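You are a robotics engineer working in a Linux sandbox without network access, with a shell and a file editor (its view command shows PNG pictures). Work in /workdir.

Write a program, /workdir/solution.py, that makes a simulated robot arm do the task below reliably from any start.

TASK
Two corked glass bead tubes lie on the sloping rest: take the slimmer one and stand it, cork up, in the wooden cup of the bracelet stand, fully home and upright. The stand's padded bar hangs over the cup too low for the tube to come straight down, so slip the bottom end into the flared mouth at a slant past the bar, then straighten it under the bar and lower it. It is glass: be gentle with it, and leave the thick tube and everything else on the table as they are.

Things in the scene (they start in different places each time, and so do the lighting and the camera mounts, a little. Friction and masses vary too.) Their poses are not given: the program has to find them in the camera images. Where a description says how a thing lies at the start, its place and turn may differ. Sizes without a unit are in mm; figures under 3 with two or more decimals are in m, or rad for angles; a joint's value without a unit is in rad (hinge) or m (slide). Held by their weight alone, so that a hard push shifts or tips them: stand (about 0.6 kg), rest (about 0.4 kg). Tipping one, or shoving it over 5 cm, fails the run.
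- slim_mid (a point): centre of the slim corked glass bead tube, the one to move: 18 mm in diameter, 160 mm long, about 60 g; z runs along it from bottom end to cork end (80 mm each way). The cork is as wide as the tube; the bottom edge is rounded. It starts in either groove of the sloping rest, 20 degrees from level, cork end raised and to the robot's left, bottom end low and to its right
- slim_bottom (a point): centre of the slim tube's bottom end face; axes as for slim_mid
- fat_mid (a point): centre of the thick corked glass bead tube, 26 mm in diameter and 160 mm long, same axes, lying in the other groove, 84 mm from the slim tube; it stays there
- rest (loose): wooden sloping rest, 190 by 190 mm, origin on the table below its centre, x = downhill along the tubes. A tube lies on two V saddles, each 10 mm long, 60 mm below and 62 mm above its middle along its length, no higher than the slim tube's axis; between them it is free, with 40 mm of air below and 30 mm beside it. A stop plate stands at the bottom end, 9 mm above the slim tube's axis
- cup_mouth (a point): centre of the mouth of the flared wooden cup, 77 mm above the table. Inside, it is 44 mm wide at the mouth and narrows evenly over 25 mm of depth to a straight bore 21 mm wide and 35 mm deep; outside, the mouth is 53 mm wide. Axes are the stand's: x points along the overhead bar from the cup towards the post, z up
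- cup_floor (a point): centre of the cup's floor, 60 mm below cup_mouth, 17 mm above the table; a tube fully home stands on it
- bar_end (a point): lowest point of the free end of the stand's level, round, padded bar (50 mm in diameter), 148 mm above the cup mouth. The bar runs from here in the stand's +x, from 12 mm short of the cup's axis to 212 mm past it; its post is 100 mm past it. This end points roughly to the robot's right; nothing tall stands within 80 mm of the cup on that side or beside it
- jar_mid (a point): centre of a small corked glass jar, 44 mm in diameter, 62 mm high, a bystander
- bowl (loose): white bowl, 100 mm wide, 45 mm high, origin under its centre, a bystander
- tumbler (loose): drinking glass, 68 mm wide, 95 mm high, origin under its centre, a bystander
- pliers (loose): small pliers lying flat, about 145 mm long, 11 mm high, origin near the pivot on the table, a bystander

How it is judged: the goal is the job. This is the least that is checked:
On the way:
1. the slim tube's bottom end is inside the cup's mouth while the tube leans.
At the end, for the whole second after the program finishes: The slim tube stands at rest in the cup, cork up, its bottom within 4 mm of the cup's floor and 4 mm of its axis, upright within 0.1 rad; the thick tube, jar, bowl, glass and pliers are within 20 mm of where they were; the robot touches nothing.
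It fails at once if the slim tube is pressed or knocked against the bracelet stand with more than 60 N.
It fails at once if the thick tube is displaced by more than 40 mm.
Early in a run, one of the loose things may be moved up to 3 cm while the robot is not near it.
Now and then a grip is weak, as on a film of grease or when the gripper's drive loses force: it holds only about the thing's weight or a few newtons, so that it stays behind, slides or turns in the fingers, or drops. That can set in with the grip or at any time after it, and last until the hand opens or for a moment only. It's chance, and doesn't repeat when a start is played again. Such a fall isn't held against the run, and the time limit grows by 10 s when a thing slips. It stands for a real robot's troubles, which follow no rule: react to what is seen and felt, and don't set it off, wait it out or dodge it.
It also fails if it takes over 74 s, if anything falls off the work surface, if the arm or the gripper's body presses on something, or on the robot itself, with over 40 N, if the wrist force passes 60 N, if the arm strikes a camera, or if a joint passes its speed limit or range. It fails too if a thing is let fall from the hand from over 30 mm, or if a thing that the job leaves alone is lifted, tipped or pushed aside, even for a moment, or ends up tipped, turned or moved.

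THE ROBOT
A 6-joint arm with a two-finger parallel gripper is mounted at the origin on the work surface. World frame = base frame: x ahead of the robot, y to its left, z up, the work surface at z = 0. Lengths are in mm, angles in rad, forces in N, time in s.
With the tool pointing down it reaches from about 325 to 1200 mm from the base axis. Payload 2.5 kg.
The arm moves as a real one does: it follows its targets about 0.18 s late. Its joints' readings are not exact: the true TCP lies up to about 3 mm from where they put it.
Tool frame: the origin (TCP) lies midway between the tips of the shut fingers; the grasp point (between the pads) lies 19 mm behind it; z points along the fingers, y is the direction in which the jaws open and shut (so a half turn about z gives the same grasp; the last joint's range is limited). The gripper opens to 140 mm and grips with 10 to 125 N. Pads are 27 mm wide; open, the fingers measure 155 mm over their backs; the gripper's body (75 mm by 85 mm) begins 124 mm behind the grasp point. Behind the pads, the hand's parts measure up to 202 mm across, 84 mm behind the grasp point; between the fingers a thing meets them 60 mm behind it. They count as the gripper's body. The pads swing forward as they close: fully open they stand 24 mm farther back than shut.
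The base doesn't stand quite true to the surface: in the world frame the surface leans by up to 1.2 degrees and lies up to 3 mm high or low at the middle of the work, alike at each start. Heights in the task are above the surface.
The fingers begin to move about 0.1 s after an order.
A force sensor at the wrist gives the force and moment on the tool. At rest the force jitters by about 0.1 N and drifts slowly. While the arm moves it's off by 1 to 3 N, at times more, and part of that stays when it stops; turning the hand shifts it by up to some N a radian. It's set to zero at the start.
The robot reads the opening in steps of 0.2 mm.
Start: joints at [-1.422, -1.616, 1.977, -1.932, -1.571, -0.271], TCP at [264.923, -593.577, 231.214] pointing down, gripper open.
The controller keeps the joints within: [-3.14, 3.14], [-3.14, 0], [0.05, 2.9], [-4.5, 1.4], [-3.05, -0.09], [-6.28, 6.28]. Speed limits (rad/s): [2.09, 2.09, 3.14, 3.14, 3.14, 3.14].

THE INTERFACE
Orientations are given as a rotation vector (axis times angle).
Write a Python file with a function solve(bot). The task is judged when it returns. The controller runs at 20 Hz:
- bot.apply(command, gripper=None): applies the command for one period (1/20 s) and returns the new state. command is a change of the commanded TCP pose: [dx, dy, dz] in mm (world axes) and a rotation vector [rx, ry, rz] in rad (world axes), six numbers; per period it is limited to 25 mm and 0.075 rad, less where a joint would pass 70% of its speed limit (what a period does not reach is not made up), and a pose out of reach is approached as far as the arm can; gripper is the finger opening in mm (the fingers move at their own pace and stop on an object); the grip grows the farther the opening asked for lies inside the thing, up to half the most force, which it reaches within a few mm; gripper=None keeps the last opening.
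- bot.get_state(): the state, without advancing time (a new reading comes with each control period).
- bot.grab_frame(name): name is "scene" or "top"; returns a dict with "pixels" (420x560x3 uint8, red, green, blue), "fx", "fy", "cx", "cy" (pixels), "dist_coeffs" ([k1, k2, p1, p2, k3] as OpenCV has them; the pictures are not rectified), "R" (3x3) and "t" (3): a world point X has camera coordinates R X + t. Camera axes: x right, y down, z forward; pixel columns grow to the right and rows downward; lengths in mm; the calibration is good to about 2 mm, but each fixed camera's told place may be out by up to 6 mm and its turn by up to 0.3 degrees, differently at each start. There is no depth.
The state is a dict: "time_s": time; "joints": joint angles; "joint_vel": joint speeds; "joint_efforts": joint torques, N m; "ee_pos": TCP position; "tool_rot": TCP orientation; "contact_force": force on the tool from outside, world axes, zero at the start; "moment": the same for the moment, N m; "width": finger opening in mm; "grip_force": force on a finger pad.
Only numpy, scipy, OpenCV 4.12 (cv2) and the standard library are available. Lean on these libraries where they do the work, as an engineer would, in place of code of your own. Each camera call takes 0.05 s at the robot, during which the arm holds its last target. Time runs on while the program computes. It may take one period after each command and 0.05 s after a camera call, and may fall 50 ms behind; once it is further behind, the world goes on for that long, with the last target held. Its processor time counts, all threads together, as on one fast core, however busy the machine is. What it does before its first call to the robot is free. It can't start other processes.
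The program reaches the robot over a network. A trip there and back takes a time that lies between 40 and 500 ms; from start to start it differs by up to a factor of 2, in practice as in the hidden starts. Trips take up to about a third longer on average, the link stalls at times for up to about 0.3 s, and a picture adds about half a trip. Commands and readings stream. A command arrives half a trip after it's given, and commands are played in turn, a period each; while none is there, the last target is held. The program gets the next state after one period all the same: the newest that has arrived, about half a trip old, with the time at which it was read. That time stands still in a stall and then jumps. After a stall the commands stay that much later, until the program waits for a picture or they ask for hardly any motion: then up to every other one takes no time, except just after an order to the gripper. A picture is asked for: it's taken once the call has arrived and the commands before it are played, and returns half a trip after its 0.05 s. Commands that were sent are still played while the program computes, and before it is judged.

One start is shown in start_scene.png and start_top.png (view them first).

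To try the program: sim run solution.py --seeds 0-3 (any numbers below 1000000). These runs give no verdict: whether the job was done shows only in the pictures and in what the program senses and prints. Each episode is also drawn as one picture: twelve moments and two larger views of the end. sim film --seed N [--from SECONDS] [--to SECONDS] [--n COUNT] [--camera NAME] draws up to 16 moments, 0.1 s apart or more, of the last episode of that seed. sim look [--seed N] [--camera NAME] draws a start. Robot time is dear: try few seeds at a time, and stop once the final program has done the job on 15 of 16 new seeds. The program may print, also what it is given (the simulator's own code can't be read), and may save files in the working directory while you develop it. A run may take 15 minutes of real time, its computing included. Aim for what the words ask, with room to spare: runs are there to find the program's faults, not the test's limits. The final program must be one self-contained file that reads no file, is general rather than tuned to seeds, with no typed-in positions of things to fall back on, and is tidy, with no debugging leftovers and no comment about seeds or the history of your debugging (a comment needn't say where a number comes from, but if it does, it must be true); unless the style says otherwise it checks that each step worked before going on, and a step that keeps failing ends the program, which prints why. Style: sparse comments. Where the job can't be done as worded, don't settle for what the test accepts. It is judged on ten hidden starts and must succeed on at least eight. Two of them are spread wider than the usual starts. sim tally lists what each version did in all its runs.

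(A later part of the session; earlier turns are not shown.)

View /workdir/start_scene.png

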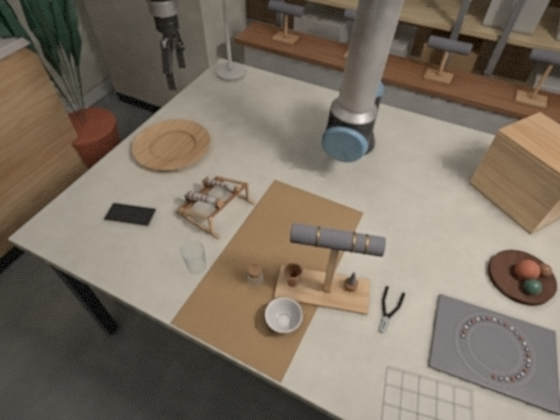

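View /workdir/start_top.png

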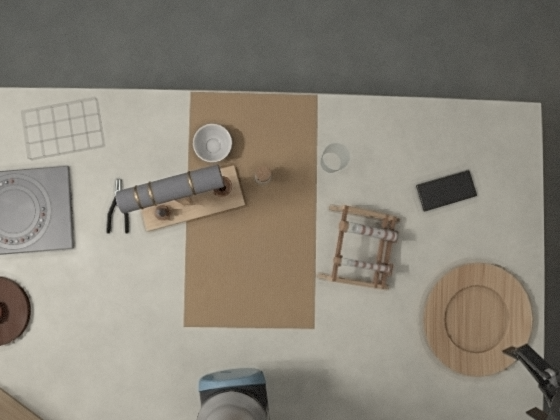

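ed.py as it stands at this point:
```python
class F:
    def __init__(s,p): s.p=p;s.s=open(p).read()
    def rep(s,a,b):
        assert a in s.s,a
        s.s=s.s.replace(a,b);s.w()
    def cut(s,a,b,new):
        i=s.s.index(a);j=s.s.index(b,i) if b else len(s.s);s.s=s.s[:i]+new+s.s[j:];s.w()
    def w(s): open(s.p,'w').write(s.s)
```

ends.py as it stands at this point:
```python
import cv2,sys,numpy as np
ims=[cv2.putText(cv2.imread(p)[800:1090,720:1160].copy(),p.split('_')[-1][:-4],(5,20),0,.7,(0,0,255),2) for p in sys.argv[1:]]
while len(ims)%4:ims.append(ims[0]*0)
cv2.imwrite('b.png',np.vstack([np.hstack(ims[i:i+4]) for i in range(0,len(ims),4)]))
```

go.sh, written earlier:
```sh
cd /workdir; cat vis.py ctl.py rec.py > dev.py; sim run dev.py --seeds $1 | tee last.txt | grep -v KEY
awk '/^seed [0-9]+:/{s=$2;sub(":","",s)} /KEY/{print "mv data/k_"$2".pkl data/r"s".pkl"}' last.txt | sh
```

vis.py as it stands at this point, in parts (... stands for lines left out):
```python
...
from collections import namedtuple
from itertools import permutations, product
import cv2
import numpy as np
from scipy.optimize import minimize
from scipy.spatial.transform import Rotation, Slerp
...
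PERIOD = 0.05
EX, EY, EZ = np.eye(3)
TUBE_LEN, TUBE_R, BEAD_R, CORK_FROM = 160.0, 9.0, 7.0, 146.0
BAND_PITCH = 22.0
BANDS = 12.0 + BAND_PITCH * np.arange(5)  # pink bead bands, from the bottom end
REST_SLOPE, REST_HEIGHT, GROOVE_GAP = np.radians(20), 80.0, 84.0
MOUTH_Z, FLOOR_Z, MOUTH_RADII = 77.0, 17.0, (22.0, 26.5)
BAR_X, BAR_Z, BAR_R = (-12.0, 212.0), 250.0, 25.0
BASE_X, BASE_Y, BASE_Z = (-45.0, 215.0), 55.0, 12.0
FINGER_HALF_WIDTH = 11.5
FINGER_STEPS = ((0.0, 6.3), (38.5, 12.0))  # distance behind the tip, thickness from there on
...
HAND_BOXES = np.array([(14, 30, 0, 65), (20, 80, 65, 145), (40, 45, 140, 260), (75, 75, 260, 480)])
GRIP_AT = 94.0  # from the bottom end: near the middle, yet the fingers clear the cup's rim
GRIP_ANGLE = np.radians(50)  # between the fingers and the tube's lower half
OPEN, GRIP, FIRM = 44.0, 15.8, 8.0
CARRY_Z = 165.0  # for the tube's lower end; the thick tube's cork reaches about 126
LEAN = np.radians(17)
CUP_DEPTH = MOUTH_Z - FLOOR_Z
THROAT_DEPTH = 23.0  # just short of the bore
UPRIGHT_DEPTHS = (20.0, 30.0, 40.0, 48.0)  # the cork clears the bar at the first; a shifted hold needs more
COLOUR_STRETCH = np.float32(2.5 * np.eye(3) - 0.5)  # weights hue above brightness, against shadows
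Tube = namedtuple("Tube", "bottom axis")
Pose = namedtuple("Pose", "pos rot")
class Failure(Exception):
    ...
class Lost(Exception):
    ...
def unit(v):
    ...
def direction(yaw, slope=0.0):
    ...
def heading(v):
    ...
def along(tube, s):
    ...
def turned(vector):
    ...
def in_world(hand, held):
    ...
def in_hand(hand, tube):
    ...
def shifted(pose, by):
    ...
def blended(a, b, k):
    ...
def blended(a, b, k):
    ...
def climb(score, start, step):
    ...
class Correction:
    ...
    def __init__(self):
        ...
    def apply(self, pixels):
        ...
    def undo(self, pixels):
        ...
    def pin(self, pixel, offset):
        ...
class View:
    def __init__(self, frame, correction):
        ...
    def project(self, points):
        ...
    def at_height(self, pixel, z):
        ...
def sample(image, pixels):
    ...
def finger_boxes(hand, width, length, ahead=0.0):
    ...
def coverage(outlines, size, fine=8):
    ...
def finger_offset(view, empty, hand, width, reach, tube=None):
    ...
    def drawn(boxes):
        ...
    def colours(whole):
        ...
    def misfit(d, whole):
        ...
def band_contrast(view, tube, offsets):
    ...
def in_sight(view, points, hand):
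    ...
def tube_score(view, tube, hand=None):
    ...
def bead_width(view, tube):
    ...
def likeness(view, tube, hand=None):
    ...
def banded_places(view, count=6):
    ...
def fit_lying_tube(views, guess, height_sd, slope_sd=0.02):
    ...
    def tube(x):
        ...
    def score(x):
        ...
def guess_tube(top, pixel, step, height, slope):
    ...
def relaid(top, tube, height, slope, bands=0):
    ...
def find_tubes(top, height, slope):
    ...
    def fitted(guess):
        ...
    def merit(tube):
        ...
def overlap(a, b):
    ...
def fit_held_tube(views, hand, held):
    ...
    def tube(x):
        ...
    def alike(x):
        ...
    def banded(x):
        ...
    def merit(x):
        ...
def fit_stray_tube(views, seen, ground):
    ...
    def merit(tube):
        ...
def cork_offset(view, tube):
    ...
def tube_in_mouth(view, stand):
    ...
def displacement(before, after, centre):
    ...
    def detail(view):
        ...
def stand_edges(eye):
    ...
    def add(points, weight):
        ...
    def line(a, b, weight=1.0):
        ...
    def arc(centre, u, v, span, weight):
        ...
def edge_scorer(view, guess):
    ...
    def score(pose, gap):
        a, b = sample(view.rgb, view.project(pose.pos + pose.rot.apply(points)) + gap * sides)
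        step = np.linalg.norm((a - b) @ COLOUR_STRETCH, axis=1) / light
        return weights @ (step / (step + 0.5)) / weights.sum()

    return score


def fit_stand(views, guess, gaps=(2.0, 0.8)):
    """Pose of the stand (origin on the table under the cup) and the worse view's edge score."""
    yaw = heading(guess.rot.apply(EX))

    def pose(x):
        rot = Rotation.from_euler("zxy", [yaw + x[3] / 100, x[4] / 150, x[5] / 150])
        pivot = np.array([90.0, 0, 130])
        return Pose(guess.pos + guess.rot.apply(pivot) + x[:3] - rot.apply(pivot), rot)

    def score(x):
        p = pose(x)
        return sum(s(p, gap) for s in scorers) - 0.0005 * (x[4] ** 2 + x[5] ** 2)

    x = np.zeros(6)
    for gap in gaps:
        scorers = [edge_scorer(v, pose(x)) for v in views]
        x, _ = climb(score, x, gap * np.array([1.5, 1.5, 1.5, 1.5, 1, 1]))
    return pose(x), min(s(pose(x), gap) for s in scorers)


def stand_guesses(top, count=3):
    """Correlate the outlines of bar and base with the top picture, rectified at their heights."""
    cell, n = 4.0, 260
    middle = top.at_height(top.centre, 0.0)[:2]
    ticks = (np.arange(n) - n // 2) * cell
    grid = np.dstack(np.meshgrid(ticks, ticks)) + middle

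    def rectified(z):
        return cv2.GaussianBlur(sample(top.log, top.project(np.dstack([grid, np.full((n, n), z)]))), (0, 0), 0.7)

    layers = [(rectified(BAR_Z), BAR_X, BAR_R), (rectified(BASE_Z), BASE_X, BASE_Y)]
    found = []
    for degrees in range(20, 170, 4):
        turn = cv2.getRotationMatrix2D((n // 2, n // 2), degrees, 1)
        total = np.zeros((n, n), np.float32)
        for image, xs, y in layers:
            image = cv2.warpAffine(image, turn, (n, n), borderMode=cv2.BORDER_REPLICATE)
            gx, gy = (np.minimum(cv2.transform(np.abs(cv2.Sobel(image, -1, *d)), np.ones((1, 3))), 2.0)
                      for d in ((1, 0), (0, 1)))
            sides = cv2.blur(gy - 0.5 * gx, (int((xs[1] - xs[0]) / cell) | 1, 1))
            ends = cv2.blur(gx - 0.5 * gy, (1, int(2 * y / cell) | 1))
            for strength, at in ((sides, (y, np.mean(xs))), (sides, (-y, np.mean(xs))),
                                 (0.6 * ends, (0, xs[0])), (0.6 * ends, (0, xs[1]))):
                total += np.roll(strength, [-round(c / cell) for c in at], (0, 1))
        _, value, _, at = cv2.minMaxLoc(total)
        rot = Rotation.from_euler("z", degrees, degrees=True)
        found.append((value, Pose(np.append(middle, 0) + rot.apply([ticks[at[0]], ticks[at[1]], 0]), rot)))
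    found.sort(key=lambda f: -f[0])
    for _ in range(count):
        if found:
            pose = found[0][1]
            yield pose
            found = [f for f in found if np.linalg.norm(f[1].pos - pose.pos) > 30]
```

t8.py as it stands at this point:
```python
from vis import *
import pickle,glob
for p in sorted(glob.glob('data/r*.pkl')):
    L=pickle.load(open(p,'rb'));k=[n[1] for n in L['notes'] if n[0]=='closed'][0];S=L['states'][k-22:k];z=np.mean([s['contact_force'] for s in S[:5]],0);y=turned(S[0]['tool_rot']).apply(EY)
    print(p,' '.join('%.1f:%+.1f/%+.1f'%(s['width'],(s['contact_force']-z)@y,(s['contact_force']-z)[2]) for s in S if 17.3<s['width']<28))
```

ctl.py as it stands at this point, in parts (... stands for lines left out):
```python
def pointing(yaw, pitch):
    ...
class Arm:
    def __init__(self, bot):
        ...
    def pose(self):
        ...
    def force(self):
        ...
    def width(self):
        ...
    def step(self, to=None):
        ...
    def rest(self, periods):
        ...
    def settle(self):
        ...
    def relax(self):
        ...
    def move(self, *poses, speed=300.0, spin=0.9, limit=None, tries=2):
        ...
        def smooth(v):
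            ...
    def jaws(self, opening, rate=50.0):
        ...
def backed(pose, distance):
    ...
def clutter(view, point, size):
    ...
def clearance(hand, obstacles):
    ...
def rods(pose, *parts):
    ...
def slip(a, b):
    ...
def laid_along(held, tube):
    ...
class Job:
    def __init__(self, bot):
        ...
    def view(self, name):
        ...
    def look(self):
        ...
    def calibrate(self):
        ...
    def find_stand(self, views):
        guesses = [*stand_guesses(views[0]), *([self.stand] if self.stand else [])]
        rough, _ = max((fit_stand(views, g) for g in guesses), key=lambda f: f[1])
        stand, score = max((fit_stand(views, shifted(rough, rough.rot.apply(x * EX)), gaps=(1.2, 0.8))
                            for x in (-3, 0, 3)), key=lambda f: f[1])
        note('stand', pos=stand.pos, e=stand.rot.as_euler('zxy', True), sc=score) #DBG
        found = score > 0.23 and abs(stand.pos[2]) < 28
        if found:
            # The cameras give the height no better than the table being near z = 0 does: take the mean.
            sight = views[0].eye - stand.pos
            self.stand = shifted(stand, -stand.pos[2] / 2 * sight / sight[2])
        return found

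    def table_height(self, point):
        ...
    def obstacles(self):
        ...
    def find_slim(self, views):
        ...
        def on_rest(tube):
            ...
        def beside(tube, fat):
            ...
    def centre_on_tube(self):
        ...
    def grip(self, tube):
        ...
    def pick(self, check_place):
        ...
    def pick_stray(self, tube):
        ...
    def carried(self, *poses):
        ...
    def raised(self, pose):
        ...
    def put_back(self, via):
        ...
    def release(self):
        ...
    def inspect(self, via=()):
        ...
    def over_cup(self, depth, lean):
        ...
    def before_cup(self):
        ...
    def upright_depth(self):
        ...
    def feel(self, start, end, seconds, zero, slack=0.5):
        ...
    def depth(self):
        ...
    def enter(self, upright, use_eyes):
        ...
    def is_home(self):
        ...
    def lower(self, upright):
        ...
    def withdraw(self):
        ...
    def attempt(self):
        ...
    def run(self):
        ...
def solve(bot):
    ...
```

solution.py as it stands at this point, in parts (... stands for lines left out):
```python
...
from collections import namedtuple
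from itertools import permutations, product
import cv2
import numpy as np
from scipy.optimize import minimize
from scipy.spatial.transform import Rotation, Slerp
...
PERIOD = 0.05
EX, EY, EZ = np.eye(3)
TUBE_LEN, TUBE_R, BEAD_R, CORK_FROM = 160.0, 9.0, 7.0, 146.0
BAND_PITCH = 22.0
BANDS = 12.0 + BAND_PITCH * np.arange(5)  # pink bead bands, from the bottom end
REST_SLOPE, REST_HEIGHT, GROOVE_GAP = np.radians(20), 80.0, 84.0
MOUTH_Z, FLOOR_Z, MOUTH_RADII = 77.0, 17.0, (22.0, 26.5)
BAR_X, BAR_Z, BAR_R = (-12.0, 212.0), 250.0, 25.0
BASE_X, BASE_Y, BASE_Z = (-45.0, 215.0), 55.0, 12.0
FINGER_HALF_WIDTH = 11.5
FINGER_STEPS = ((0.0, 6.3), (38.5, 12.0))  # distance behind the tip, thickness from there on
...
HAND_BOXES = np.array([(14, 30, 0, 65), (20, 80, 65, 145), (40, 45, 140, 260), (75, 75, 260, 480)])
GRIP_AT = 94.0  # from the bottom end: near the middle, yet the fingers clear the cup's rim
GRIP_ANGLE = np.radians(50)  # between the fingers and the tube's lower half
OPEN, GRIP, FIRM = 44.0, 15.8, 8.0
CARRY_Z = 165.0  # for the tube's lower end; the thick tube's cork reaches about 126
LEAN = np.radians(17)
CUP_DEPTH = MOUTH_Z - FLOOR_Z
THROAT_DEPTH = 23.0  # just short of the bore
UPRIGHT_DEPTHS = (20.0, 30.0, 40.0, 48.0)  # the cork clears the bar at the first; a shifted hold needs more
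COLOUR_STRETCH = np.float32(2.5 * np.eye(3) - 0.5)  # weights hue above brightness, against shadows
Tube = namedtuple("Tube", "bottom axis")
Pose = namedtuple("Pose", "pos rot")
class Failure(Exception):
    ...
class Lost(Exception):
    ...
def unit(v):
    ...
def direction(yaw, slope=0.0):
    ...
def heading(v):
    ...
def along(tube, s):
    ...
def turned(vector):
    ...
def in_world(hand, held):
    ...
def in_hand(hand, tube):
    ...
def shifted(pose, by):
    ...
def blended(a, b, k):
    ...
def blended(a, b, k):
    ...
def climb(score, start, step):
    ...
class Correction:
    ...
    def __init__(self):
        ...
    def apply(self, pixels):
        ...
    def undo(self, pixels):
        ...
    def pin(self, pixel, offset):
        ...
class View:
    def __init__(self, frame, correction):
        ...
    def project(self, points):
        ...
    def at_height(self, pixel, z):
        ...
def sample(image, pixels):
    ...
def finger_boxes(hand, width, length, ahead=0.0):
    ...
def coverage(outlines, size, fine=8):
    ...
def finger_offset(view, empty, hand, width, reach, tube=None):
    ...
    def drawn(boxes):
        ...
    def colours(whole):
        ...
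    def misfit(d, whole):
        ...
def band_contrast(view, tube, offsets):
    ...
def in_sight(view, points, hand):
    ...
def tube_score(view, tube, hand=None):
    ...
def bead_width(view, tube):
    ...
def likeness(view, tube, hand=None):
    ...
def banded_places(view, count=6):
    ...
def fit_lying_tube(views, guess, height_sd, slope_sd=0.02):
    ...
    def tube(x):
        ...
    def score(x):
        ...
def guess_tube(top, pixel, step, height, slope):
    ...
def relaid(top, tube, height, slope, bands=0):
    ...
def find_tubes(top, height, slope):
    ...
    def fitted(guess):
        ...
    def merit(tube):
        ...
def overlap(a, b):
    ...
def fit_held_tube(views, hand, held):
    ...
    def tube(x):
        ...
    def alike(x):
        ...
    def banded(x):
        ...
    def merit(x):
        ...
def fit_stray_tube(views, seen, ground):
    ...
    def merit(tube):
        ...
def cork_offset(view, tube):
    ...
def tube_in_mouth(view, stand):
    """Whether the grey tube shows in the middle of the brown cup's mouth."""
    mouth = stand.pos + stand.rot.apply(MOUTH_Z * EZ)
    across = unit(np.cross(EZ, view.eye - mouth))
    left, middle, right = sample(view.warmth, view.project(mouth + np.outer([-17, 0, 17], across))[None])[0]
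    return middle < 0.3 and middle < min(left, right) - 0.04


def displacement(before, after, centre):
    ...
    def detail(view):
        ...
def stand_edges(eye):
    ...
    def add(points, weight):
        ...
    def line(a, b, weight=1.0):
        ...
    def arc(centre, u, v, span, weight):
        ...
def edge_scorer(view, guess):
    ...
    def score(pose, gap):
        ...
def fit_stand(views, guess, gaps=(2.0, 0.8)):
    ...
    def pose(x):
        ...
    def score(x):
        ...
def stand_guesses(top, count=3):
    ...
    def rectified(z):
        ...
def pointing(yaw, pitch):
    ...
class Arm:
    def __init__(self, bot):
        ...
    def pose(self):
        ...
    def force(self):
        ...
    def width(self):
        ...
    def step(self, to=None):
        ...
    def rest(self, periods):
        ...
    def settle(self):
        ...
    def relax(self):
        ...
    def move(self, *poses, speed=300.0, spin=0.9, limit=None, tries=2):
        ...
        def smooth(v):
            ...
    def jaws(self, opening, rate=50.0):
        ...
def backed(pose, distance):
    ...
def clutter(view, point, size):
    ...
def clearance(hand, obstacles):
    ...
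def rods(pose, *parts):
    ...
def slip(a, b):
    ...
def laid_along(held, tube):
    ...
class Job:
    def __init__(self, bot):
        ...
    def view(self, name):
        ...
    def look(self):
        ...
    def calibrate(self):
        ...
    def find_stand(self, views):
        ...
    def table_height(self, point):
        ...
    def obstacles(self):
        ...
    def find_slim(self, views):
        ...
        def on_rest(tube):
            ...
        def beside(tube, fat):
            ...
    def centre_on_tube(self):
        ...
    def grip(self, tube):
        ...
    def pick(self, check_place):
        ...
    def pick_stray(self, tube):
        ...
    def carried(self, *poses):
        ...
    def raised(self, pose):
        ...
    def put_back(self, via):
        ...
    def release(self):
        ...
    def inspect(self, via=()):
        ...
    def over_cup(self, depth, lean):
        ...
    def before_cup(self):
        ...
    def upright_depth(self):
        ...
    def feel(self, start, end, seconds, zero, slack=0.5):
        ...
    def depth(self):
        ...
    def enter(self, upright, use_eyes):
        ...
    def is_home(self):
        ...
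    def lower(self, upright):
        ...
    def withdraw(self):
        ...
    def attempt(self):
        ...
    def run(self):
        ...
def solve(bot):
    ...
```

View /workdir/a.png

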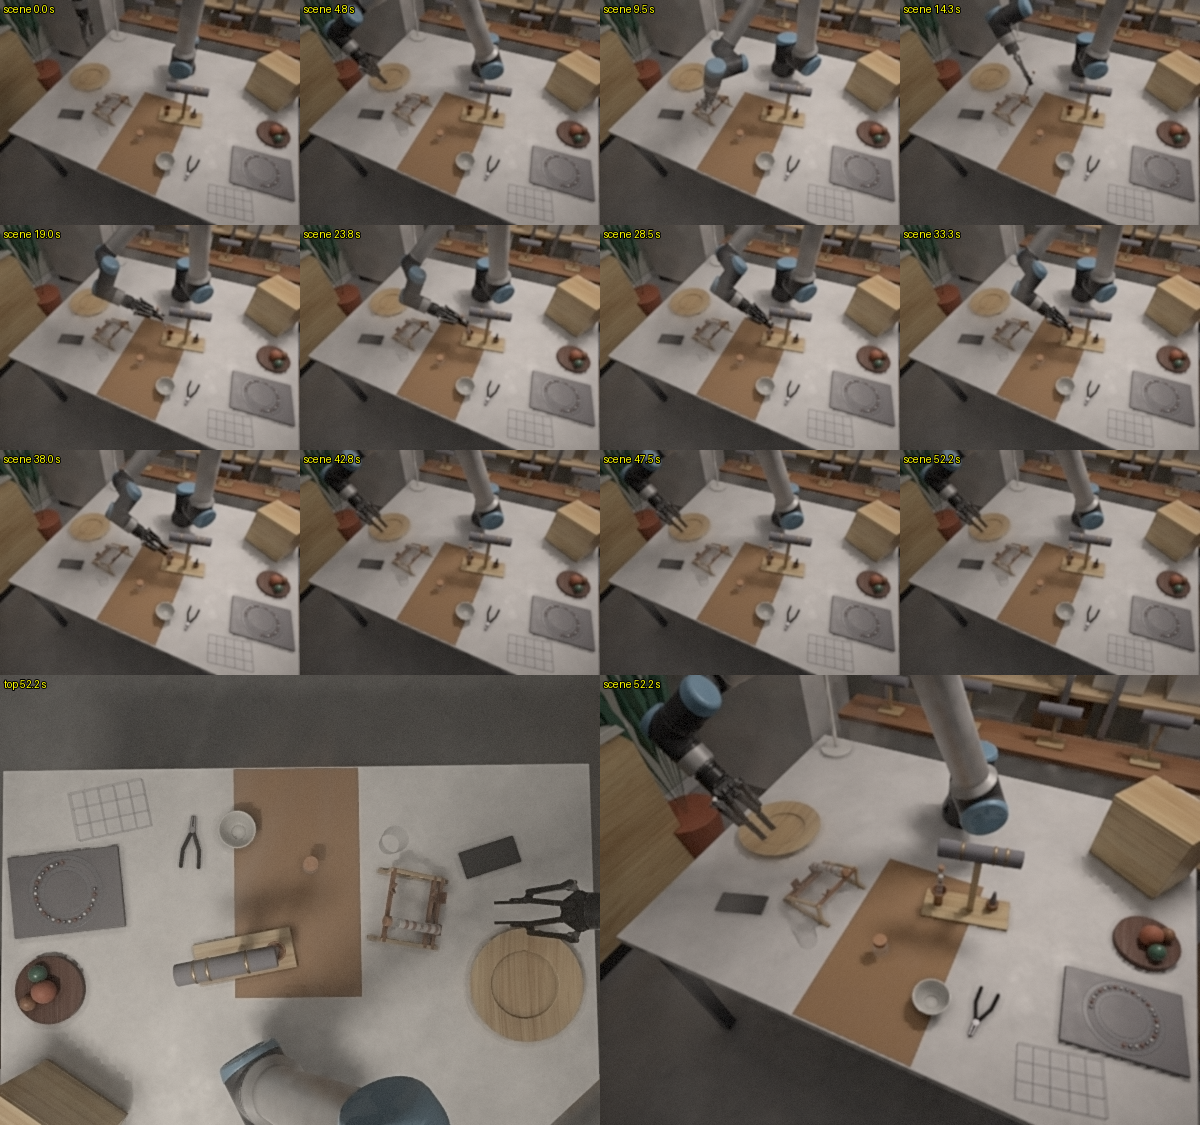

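```bash
cd /workdir; export OMP_NUM_THREADS=1; bash go.sh 300 "" 'finger \[|displ|upright| stand pos' | head -24; python3 chk.py 300
```

View /workdir/a.png

```text
seed 300: ran (40.39 s, 2.92 s of it while the program computed)
  peaks (forces smoothed over 0.04 s; joint_speed as a share of its limit): {'wrist_N': 12.86, 'joint_speed': 0.38}
  printed:
    3.1 tube tube=.. prior=79.63 mid=[ 602.19 -304.52   79.12] yaw=80.91 sc=[0.48 0.06] w=[13.5 20.5]
    10.8 centred by=-2.4 push=-0.5
    11.7 closed held=.. f=[-1.02  1.05  2.13] g=24.35
      held [-0.4  2.5  1.8] [2.04, 2.04, 2.04, 1.53] [0.84, 0.61] [0.34 0.25]
    15.2 inspected held=.. c=..
      cork 1.0 0.2
      mouth [0.57 0.26 0.86]
    24.2 felt end=[23.   0.3] gave=[0. 0. 0.] f=[-0.02  0.09 -0.01]
    26.2 felt end=[20.  0.] gave=[0. 0. 0.] f=[-0.14 -0.05 -0.11]
    31.9 felt end=[52.  0.] gave=[-1.64 -0.12  0.01] f=[-0.03  0.32  0.04]
    36.1 stopped depth=60.12 gave=[-0.02 -0.    0.  ] f=[-0.76 -0.14  4.25]
      mouth [0.57 0.29 0.77]
      cork 2.0 0.25
    The slim tube stands in the cup.
seed 300 drawn, picture: /workdir/pics/film_75_300.png
1 run
300 tube vs model [-0.88  1.   -3.88] stand moved [-0.1  -0.09] peak side/up 1.7 2.3 held [72.45 -0.   41.57] 51.7
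```

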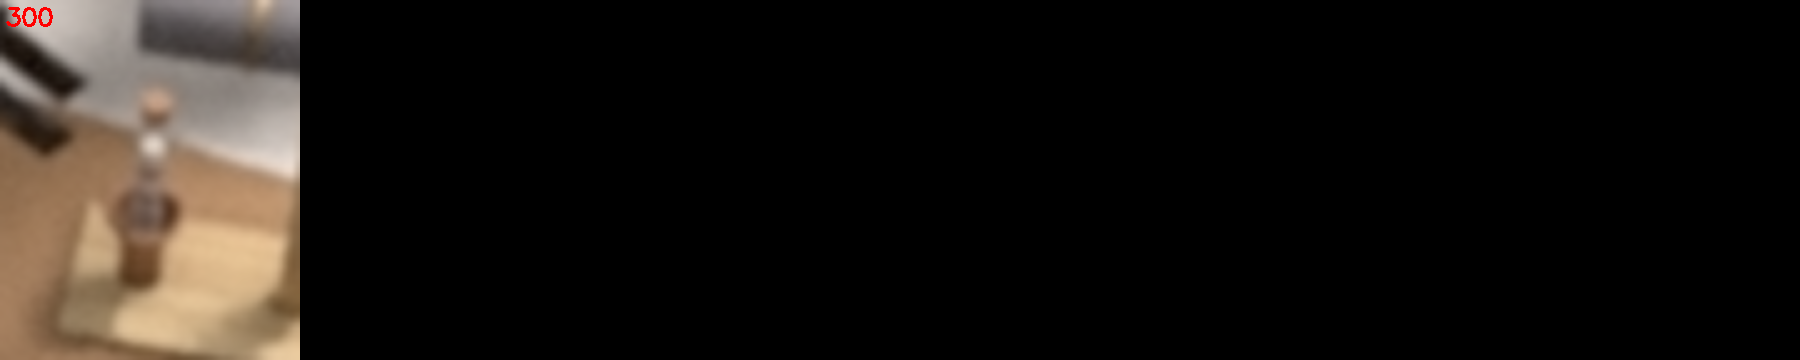

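```bash
cd /workdir; sed -i 's/return middle < 0.3 and middle < min(left, right) - 0.04/return middle < 0.36 and middle < min(left, right) - 0.06/' vis.py; cat vis.py ctl.py | grep -v '#DBG' > solution.py; python3 -m pyflakes solution.py; grep -c 'middle < 0.36' solution.py; sim run solution.py --seeds 400-407 | grep -v -e drawn -e printed; sim tally | tail -1
```

```text
1
seed 400: ran (40.83 s, 2.61 s of it while the program computed)
  peaks (forces smoothed over 0.04 s; joint_speed as a share of its limit): {'wrist_N': 11.22, 'joint_speed': 0.35}
    The slim tube stands in the cup.
seed 401: ran (40.76 s, 2.53 s of it while the program computed)
  peaks (forces smoothed over 0.04 s; joint_speed as a share of its limit): {'wrist_N': 14.65, 'joint_speed': 0.4}
    The slim tube stands in the cup.
seed 402: ran (42.63 s, 2.54 s of it while the program computed)
  peaks (forces smoothed over 0.04 s; joint_speed as a share of its limit): {'wrist_N': 11.57, 'joint_speed': 0.38}
    The slim tube stands in the cup.
seed 403: ran (12.63 s, 2.46 s of it while the program computed)
  peaks (forces smoothed over 0.04 s; joint_speed as a share of its limit): {'wrist_N': 1.2, 'joint_speed': 0.19}
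    Looking again: the bracelet stand cannot be made out.
    Looking again: the bracelet stand cannot be made out.
    Looking again: the bracelet stand cannot be made out.
    Looking again: the bracelet stand cannot be made out.
    Stopped: the bracelet stand cannot be made out.
seed 404: ran (40.81 s, 2.72 s of it while the program computed)
  peaks (forces smoothed over 0.04 s; joint_speed as a share of its limit): {'wrist_N': 12.83, 'joint_speed': 0.43}
    The slim tube stands in the cup.
seed 405: ran (41.05 s, 2.76 s of it while the program computed)
  peaks (forces smoothed over 0.04 s; joint_speed as a share of its limit): {'wrist_N': 12.21, 'joint_speed': 0.42}
    The slim tube stands in the cup.
seed 406: ran (40.63 s, 2.38 s of it while the program computed)
  peaks (forces smoothed over 0.04 s; joint_speed as a share of its limit): {'wrist_N': 13.71, 'joint_speed': 0.36}
    The slim tube stands in the cup.
seed 407: ran (40.53 s, 2.91 s of it while the program computed)
  peaks (forces smoothed over 0.04 s; joint_speed as a share of its limit): {'wrist_N': 12.53, 'joint_speed': 0.37}
    The slim tube stands in the cup.
8 run
version 24, solution.py as it stands: 8 runs, on seeds 400-407; peak wrist force 15 N, highest fall 0 mm, largest shift of a thing to be left alone 0 mm
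```

```bash
cd /workdir; export OMP_NUM_THREADS=1; bash go.sh 403 "" 'Looking|lost'; cp data/r403.pkl old/; cat > t15.py <<'E'
from vis import *
import pickle
Fr=pickle.load(open('old/r403.pkl','rb'))['frames'];V=[View(Fr[i][1],Correction()) for i in(2,3)]
for g in stand_guesses(V[0],6):
    p,s=fit_stand(V,g);print(g.pos.round(),g.rot.as_euler('zxy',True)[0].round(),p.pos.round(),round(s,2))
cv2.imwrite('a.png',cv2.resize(np.hstack([Fr[i][1]['pixels'] for i in(2,3)]),None,fx=1.6,fy=1.6)[...,::-1])
E
python3 t15.py
```

View /workdir/a.png

```text
seed 403: ran (12.67 s, 2.62 s of it while the program computed)
  peaks (forces smoothed over 0.04 s; joint_speed as a share of its limit): {'wrist_N': 1.2, 'joint_speed': 0.19}
  printed:
      finger [0.98 0.54] 0.14
      finger [-1.55 -0.1 ] 0.16
    3.7 stand pos=[412.54 313.99  -1.92] e=[122.52   0.26  -0.21] sc=0.21
    5.7 stand pos=[412.69 315.68  -1.2 ] e=[122.6    0.57  -0.25] sc=0.21
    7.4 stand pos=[416.5  310.84  -0.67] e=[123.01   0.1   -0.51] sc=0.22
    9.1 stand pos=[414.75 313.1   -1.36] e=[122.63   0.35  -0.41] sc=0.22
    Stopped: the bracelet stand cannot be made out.
seed 403 drawn, picture: /workdir/pics/film_84_403.png
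1 run
[408. 316.   0.] 124.0 [410. 314.  -3.] 0.21
[ 391. -131.    0.] 92.0 [ 384. -130.  -23.] 0.15
[561. 502.   0.] 96.0 [575. 507.  -7.] 0.18
[390. 465.   0.] 108.0 [393. 463.   3.] 0.1
[ 657. -473.    0.] 104.0 [ 652. -470.   -1.] 0.13
[959. 337.   0.] 72.0 [954. 336.  -0.] 0.04
```

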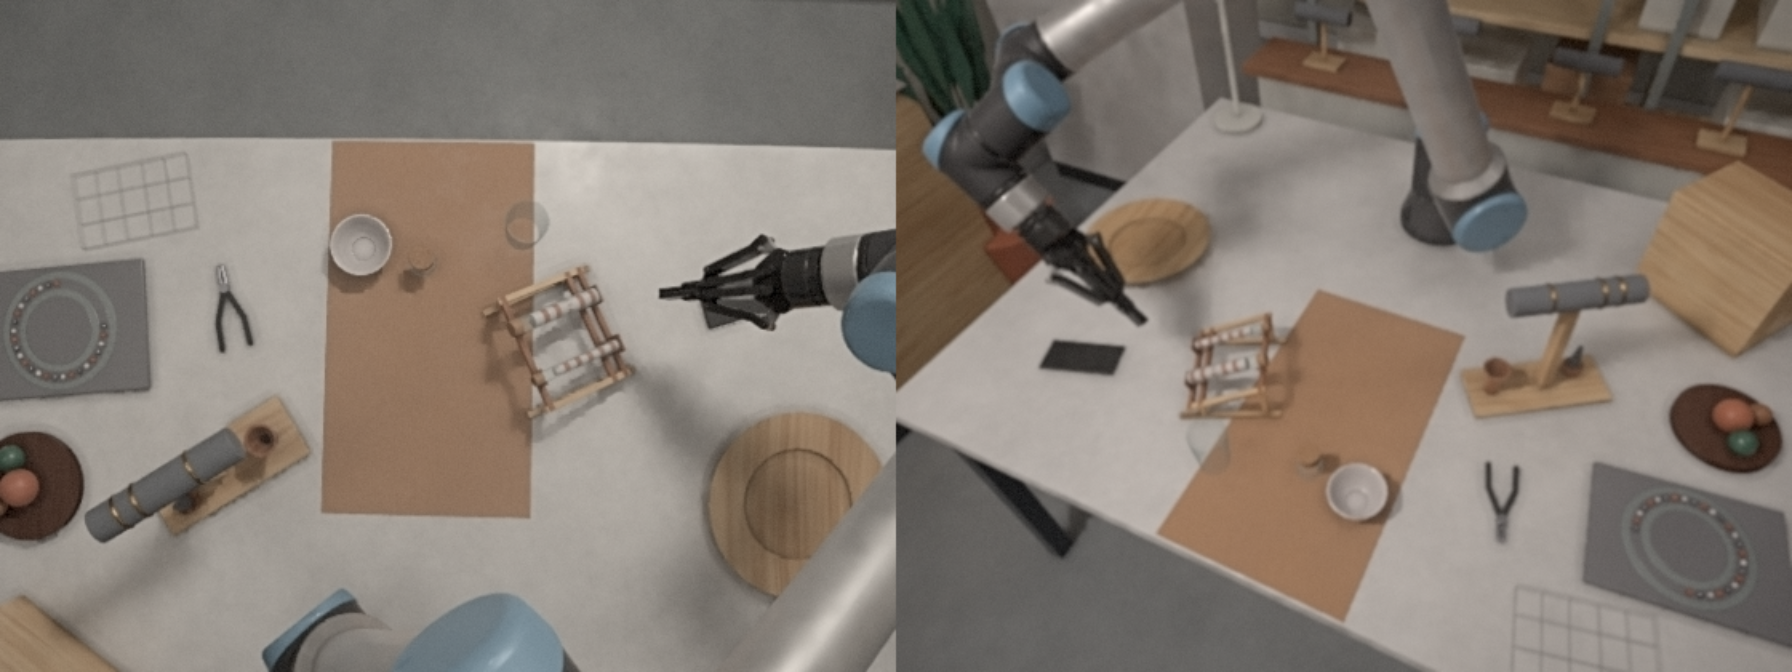

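```bash
cd /workdir; export OMP_NUM_THREADS=1; python3 - <<'E'
from ed import F
f=F('vis.py');c=F('ctl.py')
f.cut("def fit_stand","def stand_guesses",'''def fit_stand(views, guess, gaps=(2.0, 0.8)):
    """Pose of the stand (origin on the table under the cup) and the worse view's edge score."""
    yaw, pivot = heading(guess.rot.apply(EX)), np.array([90.0, 0, 130])
    centre = guess.pos + guess.rot.apply(pivot)
    sights = [unit(v.eye - centre) for v in views]
    skew = unit(np.cross(*sights))  # the two lines of sight may miss each other along this, by twice x[6]

    def pose(x):
        rot = Rotation.from_euler("zxy", [yaw + x[3] / 100, x[4] / 150, x[5] / 150])
        return Pose(centre + x[:3] - rot.apply(pivot), rot)

    def scores(x):
        p = pose(x)
        return [s(shifted(p, side * x[6] * skew), gap) for s, side in zip(scorers, (-1, 1))]

    def total(x):
        return sum(scores(x)) - 0.0005 * (x[4] ** 2 + x[5] ** 2)

    gap, scorers = gaps[0], [edge_scorer(v, guess) for v in views]
    x = max((np.r_[h * sights[0] + m * skew, 0, 0, 0, m] for h in range(-16, 17, 4) for m in range(-8, 9, 2)),
            key=total)
    for gap in gaps:
        x, _ = climb(total, x, gap * np.array([1.5, 1.5, 1.5, 1.5, 1, 1, 1]))
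    return pose(x), min(scores(x))


''')
E
cat vis.py ctl.py > m.py; cat > t16.py <<'E'
import m
from m import *
import pickle,glob,time,io,contextlib
np.set_printoptions(precision=1,suppress=True,linewidth=200)
R=[];m.note=lambda t,**k:R.append(k)
for p in sorted(glob.glob('data/r*.pkl')):
    L=pickle.load(open(p,'rb'));Fr=L['frames'];a=4 if Fr[2][2]['width']>9 else 2;V=[]
    for k in(0,1):
        C=Correction();v=View(Fr[a+k][1],C);s=Fr[a+k][2];H=Pose(s['ee_pos'],turned(s['tool_rot']))
        with contextlib.redirect_stdout(io.StringIO()):C.pin(v.project(H.pos),finger_offset(v,View(Fr[k][1],C),H,0,8))
        V.append(v)
    j=Job.__new__(Job);j.stand=None;t=time.time();j.find_stand(V);t=time.time()-t
    wrong=max([s for q,s in(fit_stand(V,g) for g in stand_guesses(V[0],4)) if np.linalg.norm(q.pos-R[-1]['pos'])>60]+[0])
    o=[p[6:-4],R[-1]['pos'],round(R[-1]['sc'],2),'wrong',round(wrong,2),'t',round(t,2)]
    i=[i for i,n in enumerate(L['notes']) if n[0]=='inspected' and 'c' in n[3]]
    if i:
        n=L['notes'][i[0]];V=[]
        for k in(0,1): C=Correction();vars(C).update(n[3]['c'][k]);V.append(View(Fr[n[2]-2+k][1],C))
        j.find_stand(V);old=L['notes'][i[0]+1][3];o+=['| change',R[-1]['pos']-old['pos'],R[-1]['e'][1:],round(R[-1]['sc'],2),round(old['sc'],2)]
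    print(*o)
E
python3 t16.py
```

```text
0 [528.6 202.4   3.9] 0.41 wrong 0.19 t 0.74
1 [651.1 212.5 -19. ] 0.44 wrong 0.17 t 0.72 | change [ 0.   0.3 -0. ] [ 0.6 -0.5] 0.42 0.42
10 [562.2 119.6  -4.7] 0.39 wrong 0.15 t 0.66 | change [ 0.3 -0.7  0.5] [ 0.4 -0.6] 0.38 0.36
107 [516.1 188.5  -5.6] 0.45 wrong 0.16 t 0.61 | change [-0.2  0.2  0.1] [ 0.5 -0.6] 0.43 0.42
11 [475.8  34.4  -5.4] 0.46 wrong 0.16 t 0.71 | change [-0.2  0.  -0.2] [ 0.5 -0.9] 0.46 0.46
12 [487.5 120.    2.5] 0.37 wrong 0.22 t 0.63
13 [578.5  46.1  -3.5] 0.43 wrong 0.12 t 0.64 | change [-0.1  0.2 -0.1] [ 0.5 -0.6] 0.43 0.43
14 [543.7  50.9  -2.2] 0.33 wrong 0.14 t 0.7
15 [473.5 114.4  -5.1] 0.39 wrong 0.19 t 0.66 | change [-0.1  0.2 -0.6] [ 0.5 -0.8] 0.39 0.39
16 [598.    7.1  -2.2] 0.4 wrong 0.2 t 0.71 | change [3.3 0.2 1.8] [ 0.7 -0.8] 0.38 0.37
17 [638.4 109.4  -3.1] 0.45 wrong 0.2 t 0.73 | change [ 0.   0.4 -0.2] [ 0.5 -0.7] 0.45 0.44
18 [433.3 125.4  -7.8] 0.38 wrong 0.07 t 0.7 | change [ 0.1 -0.3  0.4] [ 0.6 -0.3] 0.36 0.35
19 [643.6 204.6  -5. ] 0.39 wrong 0.23 t 0.69 | change [-0.1  0.1 -0. ] [ 0.4 -0.3] 0.41 0.4
2 [639.8 167.1   1.2] 0.38 wrong 0.11 t 0.67
3 [569.1 161.3  -2.9] 0.36 wrong 0.17 t 0.65 | change [-0.   0.1  0.1] [ 0.7 -0.8] 0.35 0.34
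300 [458.7  55.4  -3.9] 0.42 wrong 0.2 t 0.69 | change [0.1 0.1 0.1] [ 0.5 -0.8] 0.41 0.41
4 [687.5 199.9   4.2] 0.43 wrong 0.15 t 0.76
403 [414.2 313.   -2.7] 0.22 wrong 0.14 t 0.63
5 [614.7  97.8   0.3] 0.44 wrong 0.19 t 0.58 | change [ 0.1 -0.2 -0.1] [ 0.7 -0.6] 0.44 0.43
6 [443.5 181.8  -5.6] 0.43 wrong 0.16 t 0.6 | change [ 0.   0.5 -0.2] [ 0.5 -0.8] 0.39 0.38
7 [477.2 199.6  -5.4] 0.39 wrong 0.19 t 0.65 | change [ 0.2 -0.   0.1] [ 0.6 -0.5] 0.36 0.36
8 [463.1 173.3  -7.2] 0.4 wrong 0.14 t 0.64 | change [0.  0.1 0.2] [ 0.6 -0.5] 0.4 0.39
9 [625.3 214.5   1.7] 0.43 wrong 0.16 t 0.67 | change [-0.1 -0.1 -0.1] [ 0.7 -0.9] 0.44 0.44
```

```bash
cd /workdir; export OMP_NUM_THREADS=1; cat > t15.py <<'E'
from vis import *
import pickle
Fr=pickle.load(open('old/r403.pkl','rb'))['frames'];V=[View(Fr[i][1],Correction()) for i in(2,3)]
P,s=fit_stand(V,next(stand_guesses(V[0])));ims=[];print(P.pos,P.rot.as_euler('zxy',True))
for v in V:
    print(edge_scorer(v,P)(P,.8))
    c=v.project(P.pos+P.rot.apply([90,0,130]));o=np.clip(cv2.resize(cv2.getRectSubPix(v.rgb,(160,120),tuple(c)),None,fx=5.5,fy=5.5,interpolation=cv2.INTER_CUBIC)*1.3,0,255).astype('uint8')
    for q in v.project(P.pos+P.rot.apply(stand_edges(P.rot.inv().apply(v.eye-P.pos))[0])): cv2.circle(o,tuple(np.round((q-c+[80,60])*5.5-.5).astype(int).tolist()),1,(0,255,0),-1)
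    ims.append(o)
cv2.imwrite('a.png',np.hstack(ims)[...,::-1])
E
python3 t15.py
```

View /workdir/a.png

```text
[413.69712199 308.48436532  -5.90381878] [122.96471782   1.08948694  -0.26198539]
0.21669510473297515
0.21442609882230154
```

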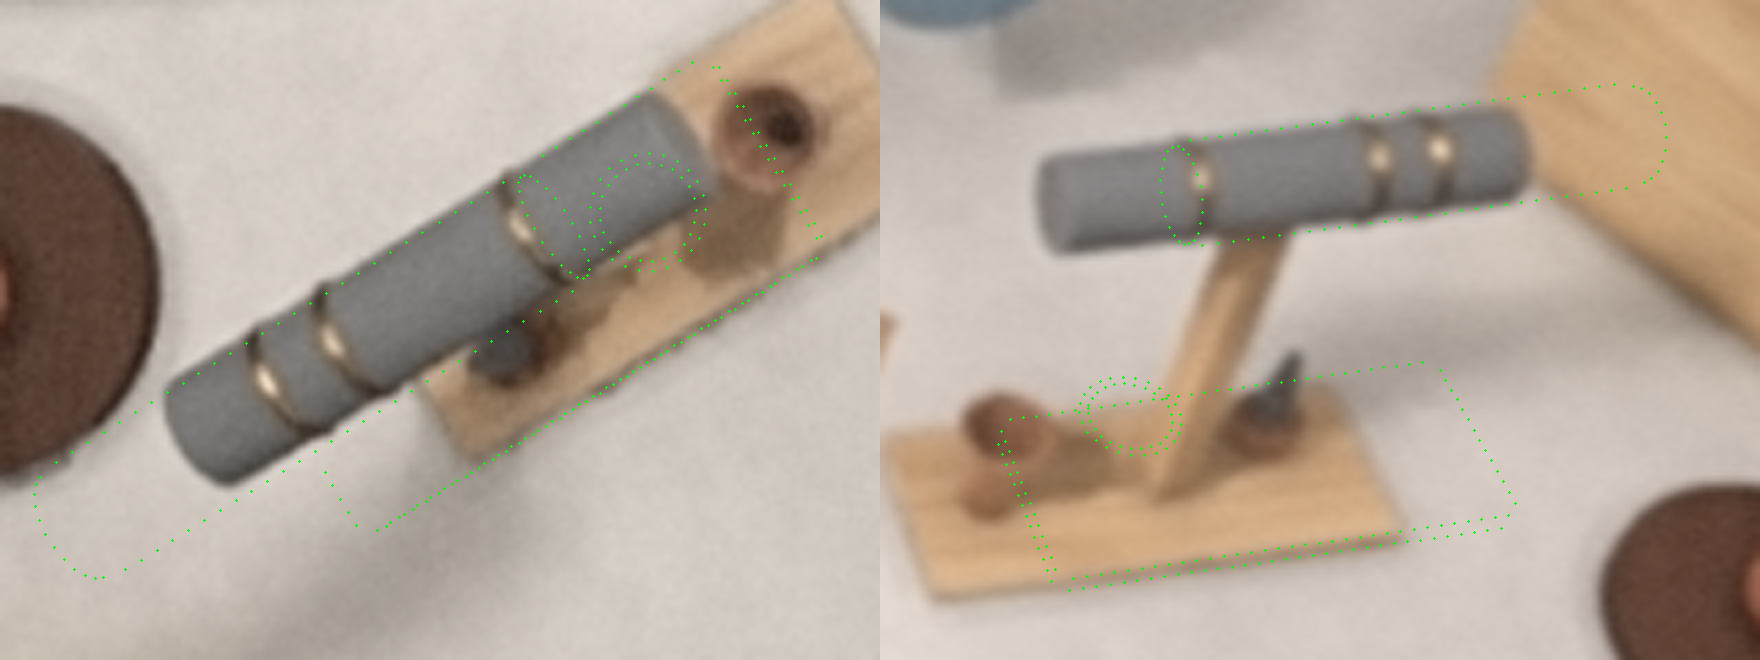

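```bash
cd /workdir; export OMP_NUM_THREADS=1; python3 - <<'E'
from ed import F
f=F('vis.py');c=F('ctl.py')
f.rep("1, 1, 1]))\n    return pose(x), min","""1, 1, 1]))
        # The long edges fit almost as well slid along the bar, and a bracelet can pass for the bar's end.
        slide = np.r_[pose(x).rot.apply(EX), np.zeros(4)]
        x = max((x + d * slide for d in range(-100, 101, 2)), key=total)
    return pose(x), min""")
c.rep("score > 0.23","score > 0.26")
c.cut("        stand, score = max((fit_stand(views, shifted(rough","        note('stand'","        stand, score = fit_stand(views, rough, gaps=(1.5, 0.8, 0.8))\n")
E
cat vis.py ctl.py > m.py; python3 t16.py
```

```text
0 [528.6 202.4   3.6] 0.41 wrong 0.19 t 0.84
1 [651.1 212.4 -19.2] 0.43 wrong 0.17 t 0.71 | change [ 0.1  0.2 -0. ] [ 0.6 -0.5] 0.42 0.42
10 [562.3 119.7  -4.7] 0.39 wrong 0.15 t 0.74 | change [ 0.3 -0.8  0.4] [ 0.4 -0.6] 0.37 0.36
107 [516.2 188.6  -5.4] 0.45 wrong 0.16 t 0.72 | change [-0.1  0.1  0.1] [ 0.5 -0.6] 0.43 0.42
11 [475.8  34.2  -5.3] 0.46 wrong 0.16 t 0.76 | change [-0.3 -0.  -0.1] [ 0.5 -0.9] 0.46 0.46
12 [487.4 120.1   2.3] 0.37 wrong 0.22 t 0.67
13 [578.5  46.   -3.2] 0.42 wrong 0.07 t 0.75 | change [ 0.  -0.  -0.2] [ 0.4 -0.7] 0.43 0.43
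14 [543.9  50.6  -2.5] 0.33 wrong 0.14 t 0.7
15 [473.4 114.4  -5. ] 0.39 wrong 0.19 t 0.68 | change [-0.1  0.2 -0.6] [ 0.5 -0.8] 0.39 0.39
16 [597.9   7.   -2.2] 0.4 wrong 0.19 t 0.69 | change [3.3 0.3 1.7] [ 0.8 -0.8] 0.38 0.37
17 [638.4 109.5  -3.3] 0.45 wrong 0.2 t 0.67 | change [ 0.1  0.3 -0.2] [ 0.5 -0.7] 0.44 0.44
18 [433.2 125.4  -7.8] 0.38 wrong 0.1 t 0.75 | change [ 0.1 -0.4  0.5] [ 0.6 -0.3] 0.35 0.35
19 [643.7 204.4  -5.1] 0.39 wrong 0.23 t 0.75 | change [ 0.1  0.1 -0.1] [ 0.4 -0.3] 0.4 0.4
2 [639.8 167.2   1.1] 0.38 wrong 0.11 t 0.78
3 [569.3 161.3  -2.8] 0.35 wrong 0.17 t 0.76 | change [-0.1 -0.1 -0.1] [ 0.7 -0.8] 0.34 0.34
300 [458.8  55.4  -4. ] 0.41 wrong 0.18 t 0.75 | change [ 0.1 -0.1  0.2] [ 0.4 -0.8] 0.41 0.41
4 [687.5 200.1   4.2] 0.43 wrong 0.15 t 0.83
403 [449.5 254.6  -1.5] 0.38 wrong 0.14 t 0.81
5 [614.6  97.7   0. ] 0.43 wrong 0.19 t 0.75 | change [ 0.  -0.1 -0.1] [ 0.8 -0.6] 0.43 0.43
6 [443.7 181.9  -5.3] 0.42 wrong 0.17 t 0.78 | change [0.  0.2 0. ] [ 0.5 -0.8] 0.38 0.38
7 [477.3 199.7  -5.3] 0.39 wrong 0.21 t 0.63 | change [ 0.2 -0.   0.2] [ 0.6 -0.5] 0.36 0.36
8 [463.1 173.2  -7.2] 0.4 wrong 0.14 t 0.73 | change [-0.1 -0.1  0.1] [ 0.6 -0.5] 0.39 0.39
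9 [627.6 215.1   3.6] 0.43 wrong 0.18 t 0.77 | change [-0.1 -0.1 -0. ] [ 0.7 -0.9] 0.44 0.44
```

```bash
cd /workdir; cat vis.py ctl.py | grep -v '#DBG' > solution.py; python3 -m pyflakes solution.py; sim run solution.py --seeds 403,500-507 | grep -v -e drawn -e printed; sim tally | tail -1
```

```text
seed 403: ran (42.19 s, 3.11 s of it while the program computed)
  peaks (forces smoothed over 0.04 s; joint_speed as a share of its limit): {'wrist_N': 12.51, 'joint_speed': 0.36}
    The slim tube stands in the cup.
seed 500: ran (41.73 s, 3.18 s of it while the program computed)
  peaks (forces smoothed over 0.04 s; joint_speed as a share of its limit): {'wrist_N': 14.48, 'joint_speed': 0.36}
    The slim tube stands in the cup.
seed 501: ran (41.89 s, 3.17 s of it while the program computed)
  peaks (forces smoothed over 0.04 s; joint_speed as a share of its limit): {'wrist_N': 10.37, 'joint_speed': 0.5}
    The slim tube stands in the cup.
seed 502: ran (41.15 s, 3.02 s of it while the program computed)
  peaks (forces smoothed over 0.04 s; joint_speed as a share of its limit): {'wrist_N': 12.43, 'joint_speed': 0.38}
    The slim tube stands in the cup.
seed 503: ran (41.68 s, 3.48 s of it while the program computed)
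  peaks (forces smoothed over 0.04 s; joint_speed as a share of its limit): {'wrist_N': 12.35, 'joint_speed': 0.37}
    The slim tube stands in the cup.
seed 504: ran (40.87 s, 3.26 s of it while the program computed)
  peaks (forces smoothed over 0.04 s; joint_speed as a share of its limit): {'wrist_N': 11.7, 'joint_speed': 0.43}
    The slim tube stands in the cup.
seed 505: ran (41.79 s, 3.03 s of it while the program computed)
  peaks (forces smoothed over 0.04 s; joint_speed as a share of its limit): {'wrist_N': 12.55, 'joint_speed': 0.34}
    The slim tube stands in the cup.
seed 506: ran (41.88 s, 2.72 s of it while the program computed)
  peaks (forces smoothed over 0.04 s; joint_speed as a share of its limit): {'wrist_N': 12.06, 'joint_speed': 0.42}
    The slim tube stands in the cup.
seed 507: ran (41.66 s, 2.92 s of it while the program computed)
  peaks (forces smoothed over 0.04 s; joint_speed as a share of its limit): {'wrist_N': 9.61, 'joint_speed': 0.38}
    The slim tube stands in the cup.
9 run
version 26, solution.py as it stands: 9 runs, on seeds 403,500-507; peak wrist force 14 N, highest fall 0 mm, largest shift of a thing to be left alone 1 mm
```

```bash
cd /workdir; sim run solution.py --seeds 508-515 | grep -v -e drawn -e printed; sim tally | tail -1; python3 ends.py pics/film_*_5[01]?.png; grep -nE 'note\(|DBG|seed|open\(|print\(' solution.py
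```

View /workdir/b.png

```text
seed 508: ran (42.7 s, 2.63 s of it while the program computed)
  peaks (forces smoothed over 0.04 s; joint_speed as a share of its limit): {'wrist_N': 15.2, 'joint_speed': 0.37}
    The slim tube stands in the cup.
seed 509: ran (42.65 s, 3.22 s of it while the program computed)
  peaks (forces smoothed over 0.04 s; joint_speed as a share of its limit): {'wrist_N': 14.24, 'joint_speed': 0.42}
    The slim tube stands in the cup.
seed 510: ran (42.75 s, 3.02 s of it while the program computed)
  peaks (forces smoothed over 0.04 s; joint_speed as a share of its limit): {'wrist_N': 14.74, 'joint_speed': 0.36}
    The slim tube stands in the cup.
seed 511: ran (41.1 s, 3.33 s of it while the program computed)
  peaks (forces smoothed over 0.04 s; joint_speed as a share of its limit): {'wrist_N': 8.97, 'joint_speed': 0.44}
    The slim tube stands in the cup.
seed 512: ran (40.73 s, 2.93 s of it while the program computed)
  peaks (forces smoothed over 0.04 s; joint_speed as a share of its limit): {'wrist_N': 13.13, 'joint_speed': 0.41}
    The slim tube stands in the cup.
seed 513: ran (39.96 s, 2.77 s of it while the program computed)
  peaks (forces smoothed over 0.04 s; joint_speed as a share of its limit): {'wrist_N': 9.94, 'joint_speed': 0.37}
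    The slim tube stands in the cup.
seed 514: ran (42.9 s, 3.08 s of it while the program computed)
  peaks (forces smoothed over 0.04 s; joint_speed as a share of its limit): {'wrist_N': 15.67, 'joint_speed': 0.38}
    The slim tube stands in the cup.
seed 515: ran (54.82 s, 4.21 s of it while the program computed)
  peaks (forces smoothed over 0.04 s; joint_speed as a share of its limit): {'wrist_N': 13.72, 'joint_speed': 0.39}
    Looking again: the tube slipped out of the fingers.
    The slim tube stands in the cup.
8 run
version 26, solution.py as it stands: 17 runs, on seeds 403,500-515; peak wrist force 16 N, highest fall 0 mm, largest shift of a thing to be left alone 1 mm
1031:                print("The tube has shifted too far in the fingers; gripping it afresh.")
1039:                print("The tube is not entering the cup as planned; measuring again.")
1061:            print(f"Looking again: {trouble}.")
1071:        print("The slim tube stands in the cup.")
1073:        print(f"Stopped: {failure}.")
```

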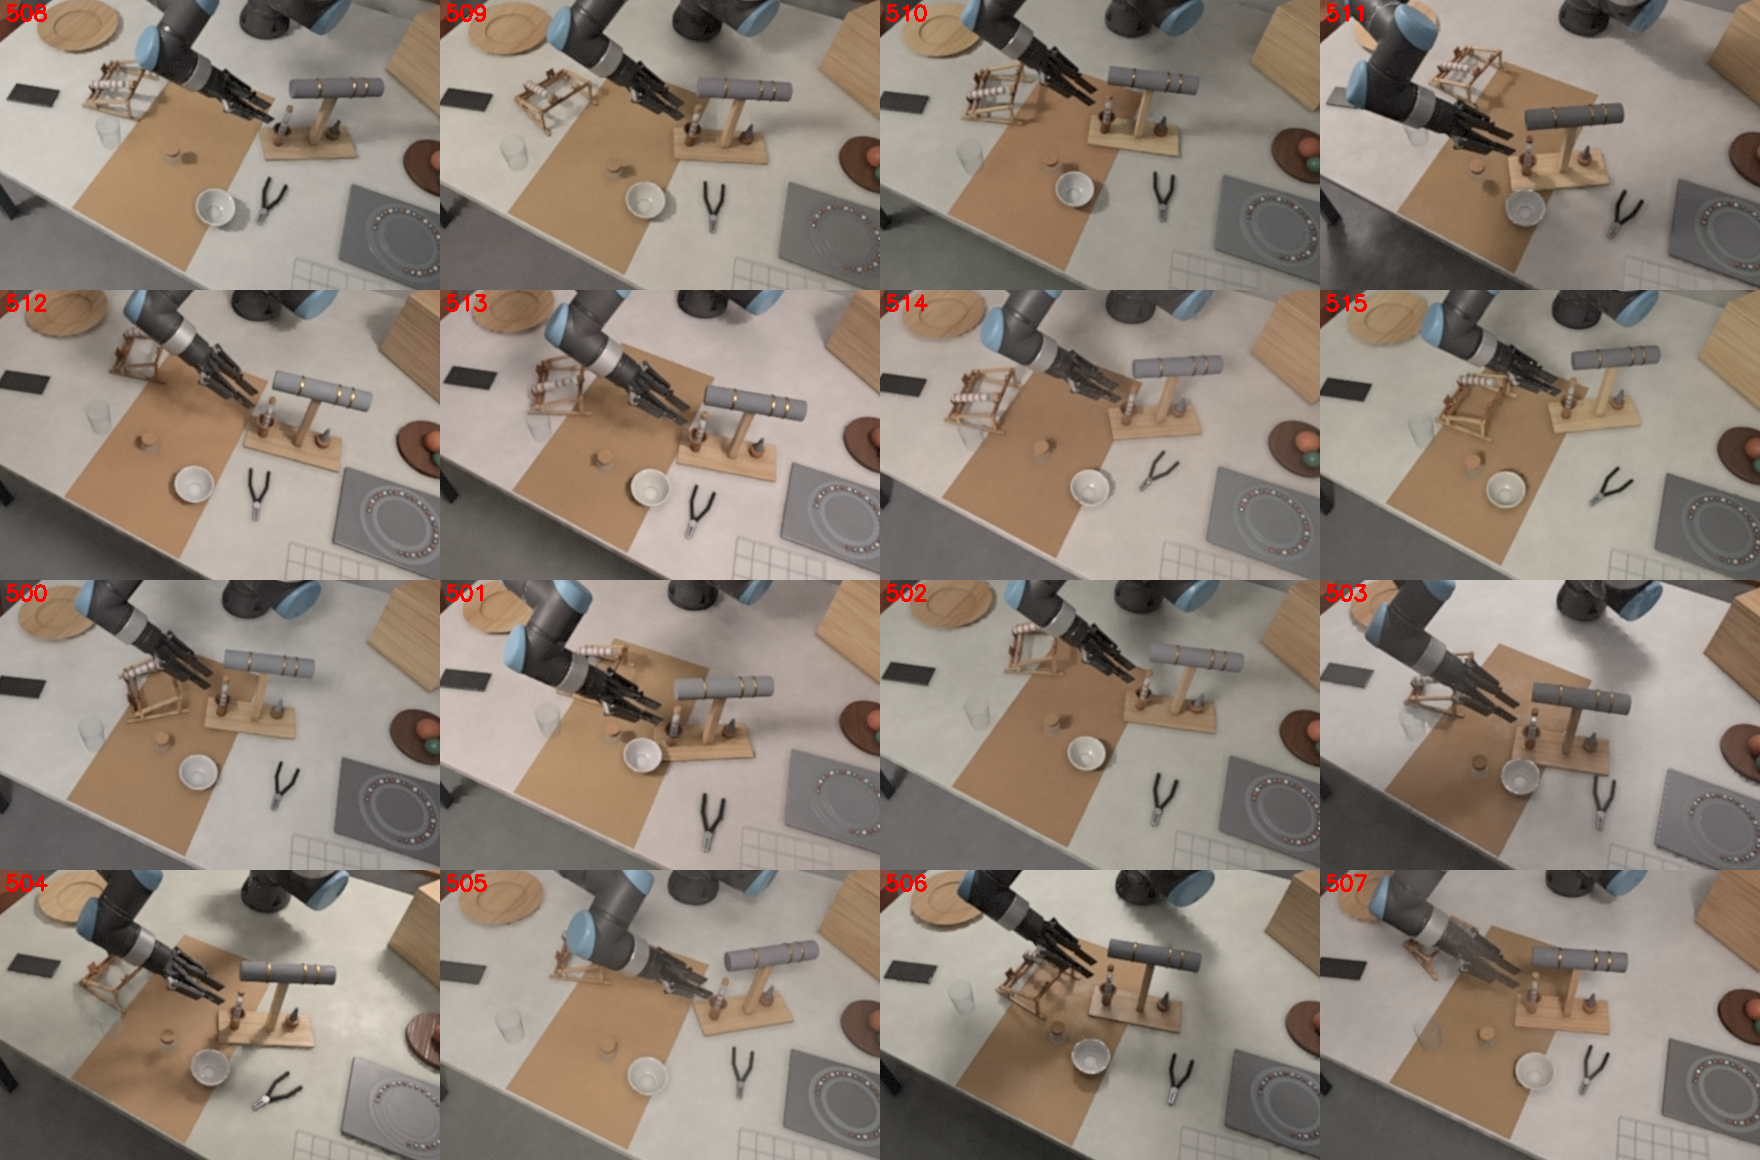

